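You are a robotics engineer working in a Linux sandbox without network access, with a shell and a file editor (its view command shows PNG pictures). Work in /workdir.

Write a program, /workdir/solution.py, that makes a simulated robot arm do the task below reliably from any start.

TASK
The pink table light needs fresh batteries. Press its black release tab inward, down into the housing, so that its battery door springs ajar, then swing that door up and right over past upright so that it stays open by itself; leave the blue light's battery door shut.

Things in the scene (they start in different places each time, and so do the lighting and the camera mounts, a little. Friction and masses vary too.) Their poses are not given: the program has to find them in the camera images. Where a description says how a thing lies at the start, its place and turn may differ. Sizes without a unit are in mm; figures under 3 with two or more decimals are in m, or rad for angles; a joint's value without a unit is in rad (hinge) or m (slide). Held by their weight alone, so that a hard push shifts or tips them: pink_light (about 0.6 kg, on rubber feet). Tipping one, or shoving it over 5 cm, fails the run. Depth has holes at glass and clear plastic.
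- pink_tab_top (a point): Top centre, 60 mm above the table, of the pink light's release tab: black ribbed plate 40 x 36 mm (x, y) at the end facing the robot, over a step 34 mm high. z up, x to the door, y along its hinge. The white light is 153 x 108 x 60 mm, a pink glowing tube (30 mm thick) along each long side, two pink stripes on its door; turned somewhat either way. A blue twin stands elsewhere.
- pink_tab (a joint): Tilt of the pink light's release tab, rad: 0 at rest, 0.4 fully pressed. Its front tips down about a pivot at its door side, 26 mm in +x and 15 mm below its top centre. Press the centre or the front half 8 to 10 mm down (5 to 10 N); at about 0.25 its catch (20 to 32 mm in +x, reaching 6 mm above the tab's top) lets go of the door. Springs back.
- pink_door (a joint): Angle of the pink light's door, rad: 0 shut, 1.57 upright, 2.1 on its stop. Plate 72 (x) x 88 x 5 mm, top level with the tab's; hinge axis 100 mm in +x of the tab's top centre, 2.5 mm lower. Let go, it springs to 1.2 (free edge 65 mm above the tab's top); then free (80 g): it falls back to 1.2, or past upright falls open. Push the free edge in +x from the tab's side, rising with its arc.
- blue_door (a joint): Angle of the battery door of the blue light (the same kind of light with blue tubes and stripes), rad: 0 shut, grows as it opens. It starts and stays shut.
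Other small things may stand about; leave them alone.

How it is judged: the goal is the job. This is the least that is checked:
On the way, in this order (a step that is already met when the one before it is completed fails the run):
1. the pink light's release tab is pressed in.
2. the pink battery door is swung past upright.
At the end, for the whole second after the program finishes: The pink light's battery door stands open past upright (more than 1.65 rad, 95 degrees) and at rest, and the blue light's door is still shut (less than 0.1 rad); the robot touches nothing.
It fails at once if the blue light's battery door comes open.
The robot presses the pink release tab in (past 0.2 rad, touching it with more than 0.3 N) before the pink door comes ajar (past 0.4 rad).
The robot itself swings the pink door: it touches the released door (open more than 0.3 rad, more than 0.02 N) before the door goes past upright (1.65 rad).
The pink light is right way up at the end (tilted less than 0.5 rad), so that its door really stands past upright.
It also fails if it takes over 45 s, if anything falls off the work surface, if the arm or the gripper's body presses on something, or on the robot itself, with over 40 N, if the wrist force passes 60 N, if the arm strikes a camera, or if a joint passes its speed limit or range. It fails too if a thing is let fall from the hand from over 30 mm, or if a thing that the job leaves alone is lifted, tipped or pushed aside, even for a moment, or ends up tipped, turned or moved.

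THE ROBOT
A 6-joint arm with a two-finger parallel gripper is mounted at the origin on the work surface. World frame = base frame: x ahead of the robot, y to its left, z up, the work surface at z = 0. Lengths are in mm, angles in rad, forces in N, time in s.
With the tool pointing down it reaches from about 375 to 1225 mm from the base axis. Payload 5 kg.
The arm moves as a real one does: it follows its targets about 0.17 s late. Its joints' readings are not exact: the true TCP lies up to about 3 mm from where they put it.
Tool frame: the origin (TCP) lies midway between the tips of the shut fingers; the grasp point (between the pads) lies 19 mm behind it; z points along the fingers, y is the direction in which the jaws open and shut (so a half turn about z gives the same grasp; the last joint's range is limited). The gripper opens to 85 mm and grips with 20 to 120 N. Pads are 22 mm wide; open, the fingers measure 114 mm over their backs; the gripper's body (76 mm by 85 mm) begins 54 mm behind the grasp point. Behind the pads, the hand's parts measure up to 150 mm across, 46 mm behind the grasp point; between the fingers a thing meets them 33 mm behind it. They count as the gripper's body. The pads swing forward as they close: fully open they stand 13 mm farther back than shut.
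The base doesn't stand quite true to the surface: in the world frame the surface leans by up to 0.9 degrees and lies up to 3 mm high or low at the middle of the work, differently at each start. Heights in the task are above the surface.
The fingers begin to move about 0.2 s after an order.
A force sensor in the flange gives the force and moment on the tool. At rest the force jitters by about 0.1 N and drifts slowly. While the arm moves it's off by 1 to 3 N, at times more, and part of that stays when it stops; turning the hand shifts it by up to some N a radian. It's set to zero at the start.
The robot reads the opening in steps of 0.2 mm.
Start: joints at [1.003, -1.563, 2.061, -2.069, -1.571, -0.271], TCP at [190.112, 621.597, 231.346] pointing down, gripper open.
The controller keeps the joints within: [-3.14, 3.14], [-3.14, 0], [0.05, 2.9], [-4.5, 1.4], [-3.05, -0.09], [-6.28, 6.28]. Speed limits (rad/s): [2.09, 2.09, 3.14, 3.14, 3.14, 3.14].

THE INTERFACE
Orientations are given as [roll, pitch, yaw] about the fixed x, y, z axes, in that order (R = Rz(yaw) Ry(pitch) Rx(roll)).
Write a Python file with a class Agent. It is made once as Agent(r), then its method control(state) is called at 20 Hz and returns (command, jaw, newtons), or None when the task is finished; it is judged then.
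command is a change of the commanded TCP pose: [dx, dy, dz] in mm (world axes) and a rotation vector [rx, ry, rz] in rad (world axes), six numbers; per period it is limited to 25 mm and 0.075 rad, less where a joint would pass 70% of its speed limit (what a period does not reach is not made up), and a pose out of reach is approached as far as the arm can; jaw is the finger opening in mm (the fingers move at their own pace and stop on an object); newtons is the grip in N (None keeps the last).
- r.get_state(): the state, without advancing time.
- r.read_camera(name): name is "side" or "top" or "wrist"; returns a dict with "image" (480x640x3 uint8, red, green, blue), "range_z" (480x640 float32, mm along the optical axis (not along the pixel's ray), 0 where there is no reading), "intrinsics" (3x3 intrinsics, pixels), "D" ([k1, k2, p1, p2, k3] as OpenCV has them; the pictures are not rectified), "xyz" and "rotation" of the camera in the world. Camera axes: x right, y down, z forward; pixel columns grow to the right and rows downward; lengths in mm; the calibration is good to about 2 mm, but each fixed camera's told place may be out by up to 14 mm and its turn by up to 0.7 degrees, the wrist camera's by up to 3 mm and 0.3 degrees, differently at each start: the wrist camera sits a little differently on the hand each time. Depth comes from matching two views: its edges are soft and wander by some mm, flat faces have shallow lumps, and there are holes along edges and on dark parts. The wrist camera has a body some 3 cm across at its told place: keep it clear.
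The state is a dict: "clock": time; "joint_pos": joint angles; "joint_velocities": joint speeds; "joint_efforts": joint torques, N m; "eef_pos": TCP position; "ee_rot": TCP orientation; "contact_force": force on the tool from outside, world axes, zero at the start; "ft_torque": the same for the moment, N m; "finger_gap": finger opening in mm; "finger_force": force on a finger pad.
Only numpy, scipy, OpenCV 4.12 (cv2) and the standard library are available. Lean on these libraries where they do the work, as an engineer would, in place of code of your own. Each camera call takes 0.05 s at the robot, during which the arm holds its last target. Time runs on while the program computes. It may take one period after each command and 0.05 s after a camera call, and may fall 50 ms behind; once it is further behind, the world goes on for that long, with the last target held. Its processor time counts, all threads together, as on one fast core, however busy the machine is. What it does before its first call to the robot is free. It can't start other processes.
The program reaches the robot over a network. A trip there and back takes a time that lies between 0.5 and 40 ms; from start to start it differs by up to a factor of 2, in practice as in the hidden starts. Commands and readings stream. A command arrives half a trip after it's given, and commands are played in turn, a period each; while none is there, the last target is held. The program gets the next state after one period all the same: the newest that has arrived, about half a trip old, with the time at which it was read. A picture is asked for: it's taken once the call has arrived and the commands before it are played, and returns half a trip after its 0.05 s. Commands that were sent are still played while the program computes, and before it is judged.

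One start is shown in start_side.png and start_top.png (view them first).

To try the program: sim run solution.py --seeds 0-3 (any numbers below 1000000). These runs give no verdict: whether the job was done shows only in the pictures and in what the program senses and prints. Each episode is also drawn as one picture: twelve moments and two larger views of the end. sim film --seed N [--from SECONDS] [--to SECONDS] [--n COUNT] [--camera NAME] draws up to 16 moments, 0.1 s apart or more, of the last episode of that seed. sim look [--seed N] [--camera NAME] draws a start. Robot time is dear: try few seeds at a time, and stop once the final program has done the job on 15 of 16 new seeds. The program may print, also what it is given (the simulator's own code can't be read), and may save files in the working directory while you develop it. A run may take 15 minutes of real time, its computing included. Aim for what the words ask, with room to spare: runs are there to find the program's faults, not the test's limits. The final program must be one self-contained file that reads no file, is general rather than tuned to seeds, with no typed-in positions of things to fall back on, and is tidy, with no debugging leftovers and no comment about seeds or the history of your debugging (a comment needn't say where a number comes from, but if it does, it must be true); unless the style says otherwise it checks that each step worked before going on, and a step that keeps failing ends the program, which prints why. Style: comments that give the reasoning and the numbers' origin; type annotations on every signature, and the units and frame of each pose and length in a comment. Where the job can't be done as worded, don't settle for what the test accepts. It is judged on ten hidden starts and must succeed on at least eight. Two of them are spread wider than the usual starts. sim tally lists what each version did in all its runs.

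View /workdir/start_side.png

View /workdir/start_top.png

```bash
cd /workdir; ls -la; sim --help; python3 -V; nproc
```

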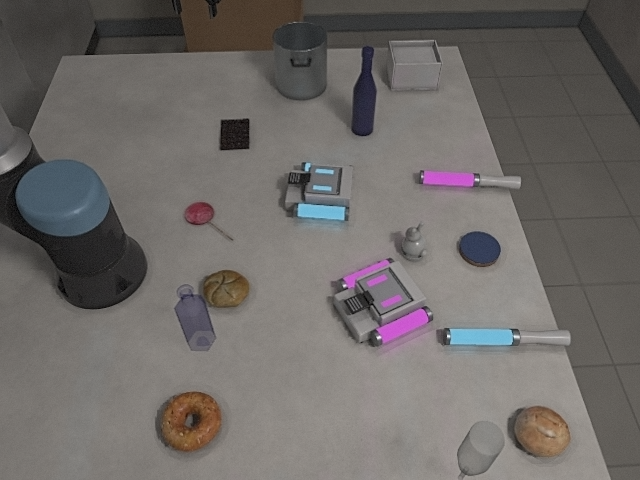

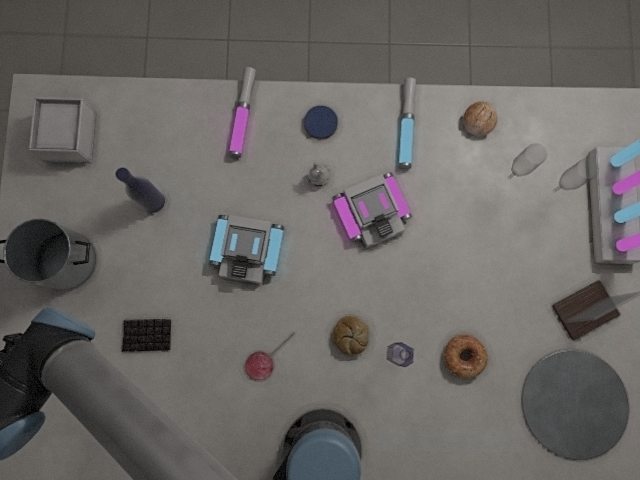

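```text
total 784
drwxr-xr-x  3 agent agent   4096 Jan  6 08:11 .
drwxr-xr-x 23 root  root    4096 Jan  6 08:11 ..
drwxr-xr-x  2 agent agent   4096 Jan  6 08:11 pics
-rw-r--r--  1 agent agent 394985 Jan  1  1970 start_side.png
-rw-r--r--  1 agent agent 391075 Jan  1  1970 start_top.png
usage: sim [-h] {run,look,film,tally} ...

positional arguments:
  {run,look,film,tally}

options:
  -h, --help            show this help message and exit
Python 3.13.15
4
```

```bash
cd /workdir; sim run --help; sim look --help; sim film --help; sim tally; for s in 1 2 3 4; do sim look --seed $s --camera top; done; sim look --seed 1 --camera wrist; ls pics
```

```text
usage: sim run [-h] [--seeds SEEDS] [--film] program

positional arguments:
  program

options:
  -h, --help     show this help message and exit
  --seeds SEEDS
  --film
usage: sim look [-h] [--seed SEED] [--camera CAMERA]

options:
  -h, --help       show this help message and exit
  --seed SEED
  --camera CAMERA
usage: sim film [-h] [--seed SEED] [--from START] [--to STOP] [--n N]
                [--camera CAMERA]

options:
  -h, --help       show this help message and exit
  --seed SEED
  --from START
  --to STOP
  --n N
  --camera CAMERA
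no runs yet
picture: /workdir/pics/look_1.png
picture: /workdir/pics/look_2.png
picture: /workdir/pics/look_3.png
picture: /workdir/pics/look_4.png
picture: /workdir/pics/look_5.png
look_1.png
look_2.png
look_3.png
look_4.png
look_5.png
```

```bash
cd /workdir; python3 -c "
import cv2,numpy as np
I=[cv2.imread(f'pics/look_{i}.png') for i in range(1,6)]
print([i.shape for i in I])
cv2.imwrite('m.png',np.vstack([np.hstack(I[:2]),np.hstack(I[2:4])]))"
```

View /workdir/m.png

View /workdir/pics/look_5.png

```text
[(480, 640, 3), (480, 640, 3), (480, 640, 3), (480, 640, 3), (480, 640, 3)]
```

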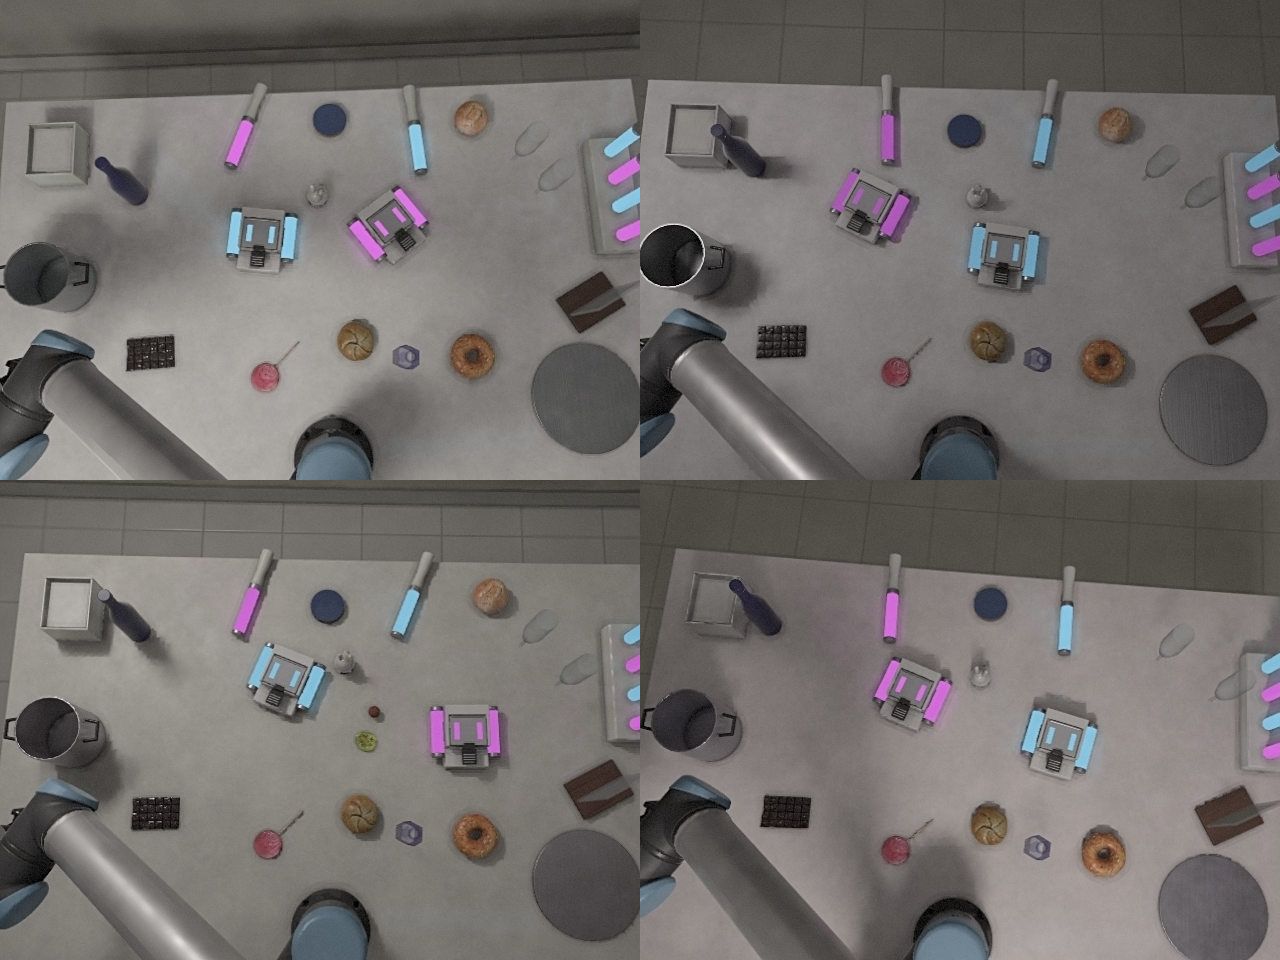

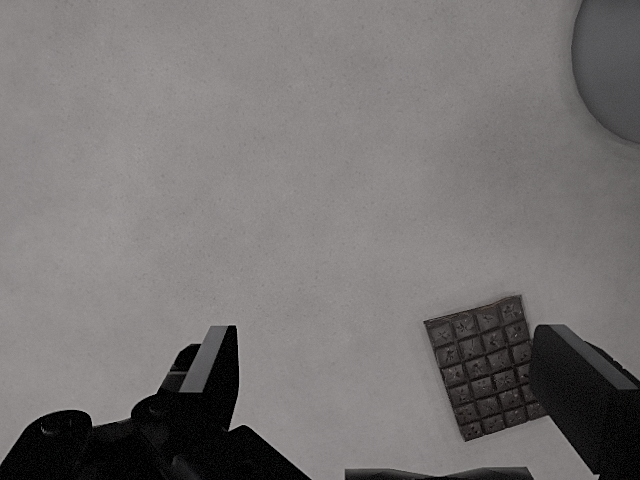

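```bash
cd /workdir; mkdir -p d; cat > probe.py <<'E'
import pickle,time,numpy as np
class Agent:
    def __init__(s,r): s.r=r
    def control(s,st):
        print(st)
        d={n:s.r.read_camera(n) for n in('top','side','wrist')}
        d['st']=st
        for n in('top','side','wrist'): print(n,{k:v for k,v in d[n].items() if k not in('image','range_z')})
        pickle.dump(d,open(f'/workdir/d/start_{time.time_ns()}.pkl','wb'))
        return None
E
sim run probe.py --seeds 1-2; ls d
```

```text
seed 1: ran (1.46 s)
  peaks (forces smoothed over 0.04 s; joint_speed as a share of its limit): {'wrist_N': 0.03, 'joint_speed': 0.0}
  printed:
    {'clock': 0.0, 'joint_pos': array([ 1.00300492, -1.56328706,  2.06120493, -2.06881896, -1.57079272,
           -0.27098611]), 'joint_velocities': array([-0.00041607,  0.00038385, -0.00108806, -0.00044053,  0.00353509,
            0.0018779 ]), 'joint_efforts': array([-6.65367153e-01, -4.16080994e+01, -4.15982666e+01, -4.13142854e+00,
           -6.19582003e-03,  2.06463380e-02]), 'eef_pos': array([190.10861026, 621.60224251, 231.33725831]), 'ee_rot': array([ 3.14156809e+00, -1.01915331e-04,  1.27399104e+00]), 'contact_force': array([0., 0., 0.]), 'ft_torque': array([0.01015385, 0.00676884, 0.00382608]), 'finger_force': 0.0, 'finger_gap': 85.432}
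    top {'intrinsics': array([[582.12754826,   0.        , 325.86639587],
           [  0.        , 582.12754826, 245.41535766],
           [  0.        ,   0.        ,   1.        ]]), 'D': array([0.03012481, 0.        , 0.        , 0.        , 0.        ]), 'xyz': array([ 229.82852989,   10.06365231, 1474.76795686]), 'rotation': array([-2.95435333,  0.01314352, -1.60852186])}
    side {'intrinsics': array([[559.52404177,   0.        , 324.85896635],
           [  0.        , 559.52404177, 243.70703429],
           [  0.        ,   0.        ,   1.        ]]), 'D': array([-0.0176585,  0.       ,  0.       ,  0.       ,  0.       ]), 'xyz': array([ 471.32887975, -724.34967598,  968.11179831]), 'rotation': array([-2.45525161,  0.03383685, -0.08507685])}
    wrist {'intrinsics': array([[492.61541983,   0.        , 314.2749796 ],
           [  0.        , 492.61541983, 244.72596083],
           [  0.        ,   0.        ,   1.        ]]), 'D': array([-0.04121231,  0.        ,  0.        ,  0.        ,  0.        ]), 'xyz': array([188.26033705, 693.27154913, 374.03536549]), 'rotation': array([ 2.87337546e+00,  3.42402734e-04, -2.95780159e-01])}
seed 2: ran (1.46 s)
  peaks (forces smoothed over 0.04 s; joint_speed as a share of its limit): {'wrist_N': 0.03, 'joint_speed': 0.0}
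  printed:
    {'clock': 0.0, 'joint_pos': array([ 1.00304215, -1.56328619,  2.06122289, -2.06879401, -1.57082279,
           -0.27096388]), 'joint_velocities': array([-0.00072511, -0.00093713,  0.00084009,  0.00172876,  0.00073516,
           -0.00166968]), 'joint_efforts': array([ 2.04565745e-01, -4.29373351e+01, -4.12177101e+01, -4.09839380e+00,
           -1.49022667e-02, -1.59509502e-02]), 'eef_pos': array([190.08352102, 621.59004892, 231.32255243]), 'ee_rot': array([ 3.14155083e+00, -5.16771558e-05,  1.27400603e+00]), 'contact_force': array([0., 0., 0.]), 'ft_torque': array([-0.00015587,  0.00147513,  0.00111239]), 'finger_force': 0.0, 'finger_gap': 85.432}
    top {'intrinsics': array([[582.12754826,   0.        , 325.86639587],
           [  0.        , 582.12754826, 245.41535766],
           [  0.        ,   0.        ,   1.        ]]), 'D': array([0.03012481, 0.        , 0.        , 0.        , 0.        ]), 'xyz': array([ 226.04959985,    6.525742  , 1484.54980669]), 'rotation': array([-2.93875852, -0.01107743, -1.55777796])}
    side {'intrinsics': array([[559.52404177,   0.        , 324.85896635],
           [  0.        , 559.52404177, 243.70703429],
           [  0.        ,   0.        ,   1.        ]]), 'D': array([-0.0176585,  0.       ,  0.       ,  0.       ,  0.       ]), 'xyz': array([ 455.19370959, -726.54906432,  982.20547889]), 'rotation': array([-2.46226999, -0.01586226, -0.07393844])}
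    wrist {'intrinsics': array([[492.61541983,   0.        , 314.2749796 ],
           [  0.        , 492.61541983, 244.72596083],
           [  0.        ,   0.        ,   1.        ]]), 'D': array([-0.04121231,  0.        ,  0.        ,  0.        ,  0.        ]), 'xyz': array([188.25729195, 693.27144981, 374.03513749]), 'rotation': array([ 2.87337533e+00,  3.42545749e-04, -2.95780108e-01])}
2 run
start_1799223105709942507.pkl
start_1799223105780393927.pkl
```

```bash
cd /workdir; cat > u.py <<'E'
import pickle,glob,numpy as np,cv2
from scipy.spatial.transform import Rotation as Ro
def cloud(c):
    v,u=np.mgrid[:480,:640]
    n=cv2.undistortPoints(np.stack([u,v],-1).reshape(-1,1,2).astype(np.float32),c['intrinsics'],c['D']).reshape(480,640,2)
    P=np.dstack([n,np.ones((480,640))])*c['range_z'][...,None]
    P=P@Ro.from_euler('xyz',c['rotation']).as_matrix().T+c['xyz']
    P[c['range_z']==0]=np.nan
    return P
def zc(P,lo,hi):
    z=np.nan_to_num(P[...,2],nan=-1e3)
    im=cv2.applyColorMap(np.clip((z-lo)/(hi-lo)*255,0,255).astype(np.uint8),cv2.COLORMAP_TURBO); im[np.isnan(P[...,2])]=0
    return im
E
python3 -c "
from u import *
d=pickle.load(open(sorted(glob.glob('d/start*'))[0],'rb'))
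R=Ro.from_euler('xyz',d['st']['ee_rot']).as_matrix();w=d['wrist']
print(R, R.T@(w['xyz']-d['st']['eef_pos']), R.T@Ro.from_euler('xyz',w['rotation']).as_matrix())
o=[]
for n in('top','side'):
  P=cloud(d[n]);o.append(np.hstack([d[n]['image'][...,::-1],zc(P,-20,300)]))
P=cloud(d['top'])
for nm,(u,v) in dict(bottle=(103,162),pink=(388,222),blue=(262,235),pot=(40,245),fig=(317,190),bun=(357,340),vial=(406,356)).items(): print(nm,P[v,u],np.nanmax(P[v-8:v+8,u-8:u+8,2]))
cv2.imwrite('m.png',np.vstack(o))
"
```

View /workdir/m.png

```text
[[ 2.92452344e-01  9.56280097e-01  5.51077888e-05]
 [ 9.56280097e-01 -2.92452346e-01  3.71865459e-05]
 [ 5.16771558e-05  4.18231891e-05 -9.99999998e-01]] [  68.02078701  -22.70381167 -142.71001981] [[ 1.01017236e-03 -9.64230580e-01 -2.65062951e-01]
 [ 9.99999416e-01  1.07593540e-03 -1.02911587e-04]
 [ 3.84421111e-04 -2.65062692e-01  9.64231104e-01]]
bottle [706.09116588 541.59788255 121.27182253] 169.82742687717587
pink [ 592.19648422 -166.1726562    18.74650242] 71.79082877086694
blue [551.89812495 158.77111339  21.84718999] 27.455858854708367
pot [nan nan nan] 107.94542653616759
fig [676.95519134  19.41958783  14.42526655] 24.177016570869682
bun [287.69104711 -84.76211292  43.65530552] 57.54445274903924
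vial [nan nan nan] 20.59833130202651
```

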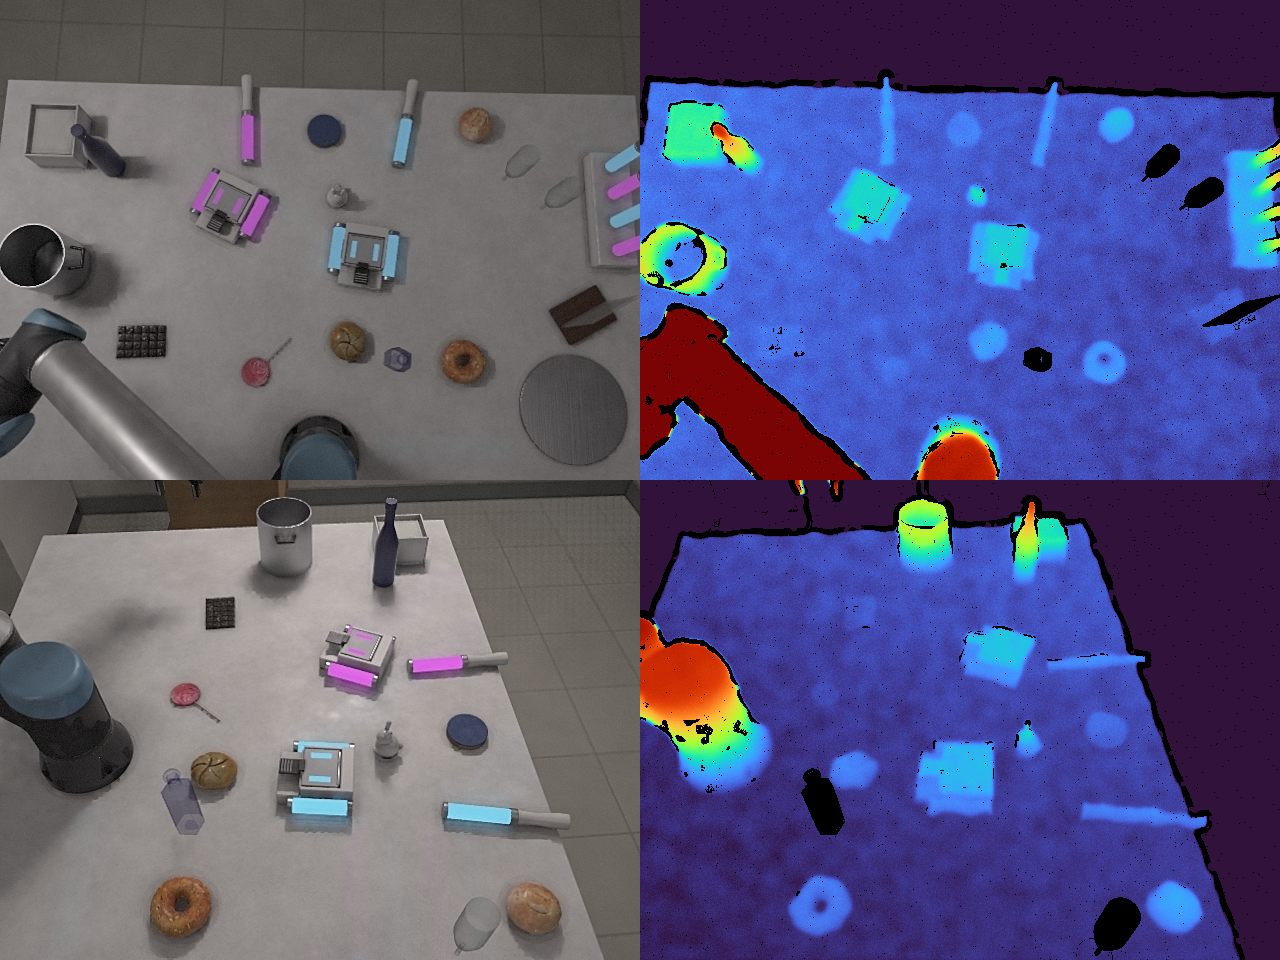

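```bash
cd /workdir; cat > probe.py <<'E'
import pickle,time,numpy as np,cv2,sys
from scipy.spatial.transform import Rotation as Ro
def cloud(c):
    v,u=np.mgrid[:480,:640]
    n=cv2.undistortPoints(np.stack([u,v],-1).reshape(-1,1,2).astype(np.float32),c['intrinsics'],c['D']).reshape(480,640,2)
    P=np.dstack([n,np.ones((480,640))])*c['range_z'][...,None]
    P=P@Ro.from_euler('xyz',c['rotation']).as_matrix().T+c['xyz']
    P[c['range_z']==0]=np.nan
    return P
class Agent:
    def __init__(s,r): s.r=r; s.g=s.run()
    def control(s,st):
        s.st=st
        c=next(s.g,None)
        return None if c is None else (c,0,40)
    def move(s,p,yaw,T):
        n=int(T*20); t=np.linspace(0,1,n+1); w=np.diff(t**3*(10-15*t+6*t*t))
        d=np.r_[p-s.p,0,0,yaw-s.yaw]
        for k in w: yield d*k
        s.p=np.array(p,float);s.yaw=yaw
    def run(s):
        s.p=s.st['eef_pos'].copy(); s.yaw=s.st['ee_rot'][2]
        top=s.r.read_camera('top'); P=cloud(top)
        h=cv2.cvtColor(top['image'],cv2.COLOR_RGB2HSV)
        m=cv2.inRange(h,(140,90,110),(162,255,255))
        n,l,stt,_=cv2.connectedComponentsWithStats(m)
        B=[np.nanmedian(P[l==i],0) for i in range(1,n) if stt[i,4]>150]
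        print(np.round(B))
        best=min(((a,b) for a in B for b in B if a[1]>b[1] and abs(a[1])<500 and abs(b[1])<500),key=lambda q:abs(np.linalg.norm(q[0]-q[1])-138))
        c=(best[0]+best[1])/2; y=best[0]-best[1]; yaw=np.arctan2(y[1],y[0])-np.pi/2
        ex=np.array([np.cos(yaw),np.sin(yaw),0]);c[2]=0
        out=[top]
        yield from s.move(s.p+[0,0,150],s.yaw,1)
        yield from s.move(c-40*ex+[0,0,380],yaw,2.5)
        for dx,z in((-40,260),(-50,200),(-75,150)):
            yield from s.move(c+dx*ex+[0,0,z],yaw,1)
            for i in range(10): yield np.zeros(6)
            print(s.st['eef_pos']-s.p,s.st['ee_rot'],yaw,s.st['contact_force'],s.st['finger_gap'])
            out.append(s.r.read_camera('wrist'))
        pickle.dump(out,open(f'/workdir/d/w_{time.time_ns()}.pkl','wb'))
E
sim run probe.py --seeds 1; python3 -c "
from u import *
d=pickle.load(open(sorted(glob.glob('d/w_*'))[0],'rb'))
cv2.imwrite('m.png',np.vstack([np.hstack([c['image'][...,::-1],zc(cloud(c),-10,80)]) for c in d[1:]]))
"
```

View /workdir/m.png

```text
seed 1: ran (9.51 s)
  peaks (forces smoothed over 0.04 s; joint_speed as a share of its limit): {'wrist_N': 1.17, 'joint_speed': 0.59}
  printed:
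    [[ 793.  236.   15.]
     [ 643. -712.   89.]
     [ 602. -202.   18.]
     [ 516.  -83.   27.]
     [ 497. -706.   87.]]
    [-31.54273217  73.85419828   0.15187915] [ 3.14158586e+00 -1.33581063e-04  6.24781400e-01] 0.6247802072537678 [-2.34674767 -0.50213068  0.665653  ] 0.0
    [-31.53504082  73.82479265   0.14472817] [ 3.14153591e+00 -1.16110594e-04  6.24735703e-01] 0.6247802072537678 [-2.888331   -0.19547629  0.0276981 ] 0.0
    [-31.5578505   73.85883463   0.12138786] [-3.14153434e+00 -6.35282521e-05  6.24797351e-01] 0.6247802072537678 [-1.66519993 -0.51416416  0.58910348] 0.0
seed 1 drawn, picture: /workdir/pics/film_3_1.png
1 run
```

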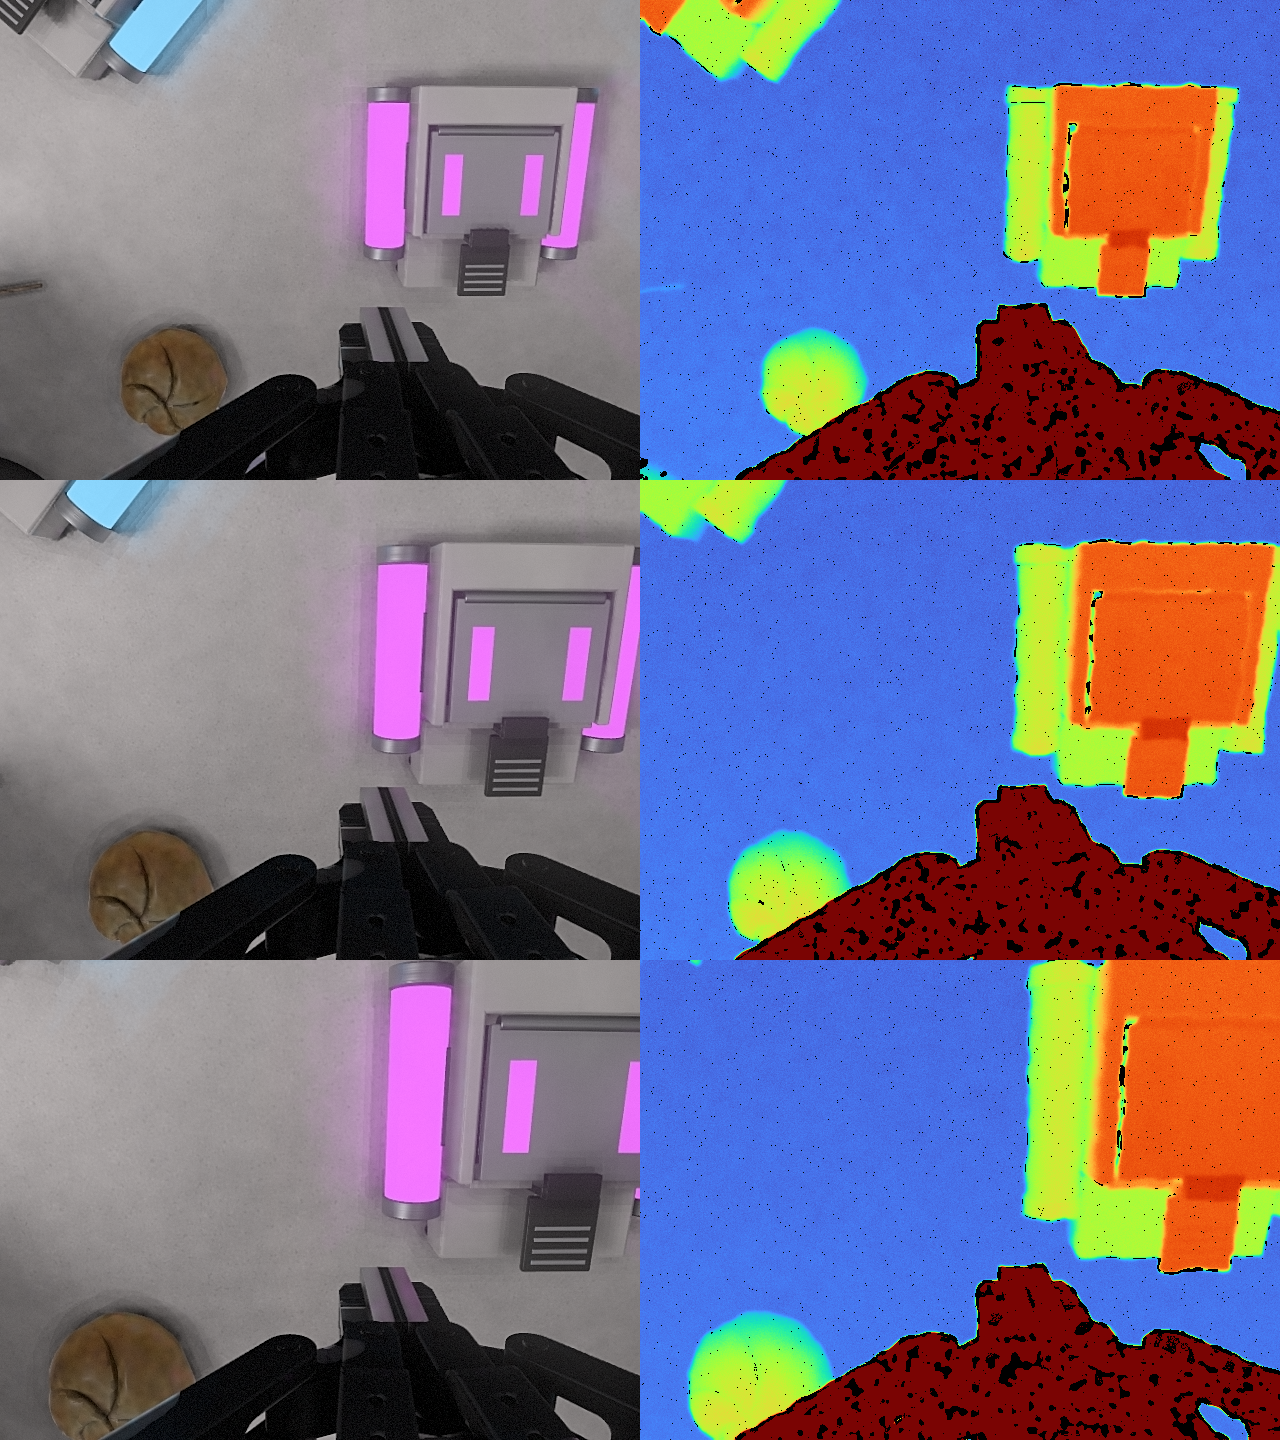

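```bash
cd /workdir; cat > meas.py <<'E'
from u import *
d=pickle.load(open(sorted(glob.glob('d/w_*'))[0],'rb'))
o=[]
for c in d[1:3]:
    P=cloud(c);h=cv2.cvtColor(c['image'],cv2.COLOR_RGB2HSV)
    m=cv2.inRange(h,(140,90,150),(162,255,255))
    n,l,st,_=cv2.connectedComponentsWithStats(m);S=[]
    for i in range(1,n):
        if st[i,4]<100: continue
        Q=P[l==i];Q=Q[~np.isnan(Q[:,0])]
        print(st[i,4],Q.mean(0).round(1),np.round(cv2.minAreaRect(Q[:,:2].astype(np.float32))[1],1),np.median(h[l==i],0))
        if Q[:,2].mean()>50:S.append(Q.mean(0))
    S.sort(key=lambda p:p[1]);c0=(S[0]+S[1])/2;ey=S[1]-S[0];ey[2]=0;print('sep',np.linalg.norm(ey),c0);ey/=np.linalg.norm(ey);ex=np.cross(ey,[0,0,1]);print(np.arctan2(ex[1],ex[0]))
    L=(P-c0)@np.array([ex,ey,[0,0,1]]).T
    T=L[(L[...,2]>-8)&(L[...,2]<10)&(L[...,0]<-45)&(L[...,0]>-100)&(abs(L[...,1])<40)]
    print('tab',np.percentile(T,[.5,50,99.5],axis=0).round(1))
    for i in range(1,n):
        if st[i,4]>100: print(np.nanpercentile(L[l==i],[.5,99.5],axis=0).T.round(1).tolist())
    xs,ys=np.meshgrid(np.arange(80,-100,-.25),np.arange(90,-90,-.25),indexing='ij')
    W=c0+xs[...,None]*ex+ys[...,None]*ey
    R=Ro.from_euler('xyz',c['rotation']).as_matrix()
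    uv=cv2.projectPoints(((W-c['xyz'])@R).reshape(-1,3),np.zeros(3),np.zeros(3),c['intrinsics'],c['D'])[0].reshape(720,720,2).astype(np.float32)
    im=cv2.remap(c['image'][...,::-1].copy(),uv,None,1)
    for k in range(0,720,40): cv2.line(im,(0,k),(15,k),(0,0,255));cv2.putText(im,str(80-k//4),(17,k+4),0,.4,(0,0,255));cv2.line(im,(k,0),(k,15),(0,0,255))
    o.append(im)
cv2.imwrite('m.png',np.hstack(o))
for f in sorted(glob.glob('d/start*')):
  D=pickle.load(open(f,'rb'))
  for nm in('top','side'):
    c=D[nm];P=cloud(c);h=cv2.cvtColor(c['image'],cv2.COLOR_RGB2HSV)
    m=cv2.inRange(h,(140,90,100),(162,255,255));n,l,st,_=cv2.connectedComponentsWithStats(m);print(nm)
    for i in range(1,n):
        if st[i,4]>10: print(st[i,4],np.nanmedian(P[l==i],0).round(),np.median(h[l==i],0))
E
python3 meas.py
```

View /workdir/m.png

```text
6010 [ 529.8 -104.4   36.3] [108.1  31.2] [147. 136. 254.]
3061 [ 611.6 -221.9   37.6] [107.9  51.4] [147. 134. 252.]
1132 [ 552.3 -141.1   63. ] [42.8 13.7] [147. 133. 253.]
1088 [ 584.9 -186.4   63.1] [42.2 14.1] [147. 134. 248.]
sep 55.8220062269616 [ 568.59590951 -163.74160011   63.03714254]
0.6255137020033055
tab [[-83.4 -18.9  -7.4]
 [-62.7   0.6  -0.6]
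 [-45.1  16.5   1.7]]
[[-51.4, 55.0], [54.4, 83.4], [-58.8, -20.4]]
[[-51.0, 55.7], [-100.2, -54.2], [-60.1, -5.2]]
[[-21.4, 21.0], [21.2, 34.4], [-2.2, 2.0]]
[[-21.2, 20.8], [-34.7, -21.3], [-2.1, 2.1]]
8665 [ 529.9 -103.7   36.3] [110.1  32.4] [147. 137. 254.]
3138 [ 606.2 -224.4   38.9] [109.4  53.8] [147. 136. 252.]
1689 [ 551.8 -140.9   63. ] [43.  14.1] [147. 135. 253.]
1625 [ 584.7 -186.2   62.8] [42.6 14.4] [147. 136. 248.]
sep 56.00395817535011 [ 568.25860727 -163.56417234   62.92137917]
0.6280742145178805
tab [[-84.5 -19.7  -7.4]
 [-63.4   0.8  -0.5]
 [-45.1  17.    1.7]]
[[-51.2, 55.7], [54.3, 83.5], [-60.5, -20.5]]
[[-51.4, 54.9], [-101.4, -53.3], [-57.2, -5.9]]
[[-21.5, 21.0], [21.2, 34.5], [-1.8, 2.0]]
[[-21.5, 20.7], [-35.1, -21.4], [-2.0, 2.0]]
top
584 [811. 201.  42.] [147. 125. 176.]
315 [655. 308.  54.] [147. 122. 172.]
449 [ 664. -729.  102.] [147. 126. 172.]
54 [638. 267.  79.] [147. 105. 170.]
570 [596. 175.  52.] [147. 126. 180.]
55 [613. 216.  77.] [147. 106. 166.]
380 [ 517. -728.   98.] [147. 129. 173.]
side
38 [639. 275.  67.] [149. 104. 202.]
43 [615. 224.  66.] [149. 105. 198.]
763 [810. 204.  29.] [148. 135. 223.]
827 [597. 183.  34.] [148. 135. 224.]
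top
556 [793. 236.  15.] [148. 118. 222.]
411 [ 643. -712.   89.] [148. 121. 216.]
382 [ 602. -202.   18.] [148. 110. 222.]
50 [ 573. -168.   49.] [148.   99.5 213. ]
568 [516. -84.  27.] [148.  117.5 221. ]
314 [ 497. -706.   87.] [148.  122.  217.5]
52 [ 539. -121.   50.] [148.  100.5 218. ]
side
789 [803. 203.  10.] [148. 133. 236.]
430 [ 515. -120.   33.] [148.  120.5 228. ]
142 [ 550. -148.   53.] [148. 104. 227.]
149 [ 582. -194.   54.] [148. 107. 226.]
1174 [ 610. -231.   28.] [148. 133. 237.]
```

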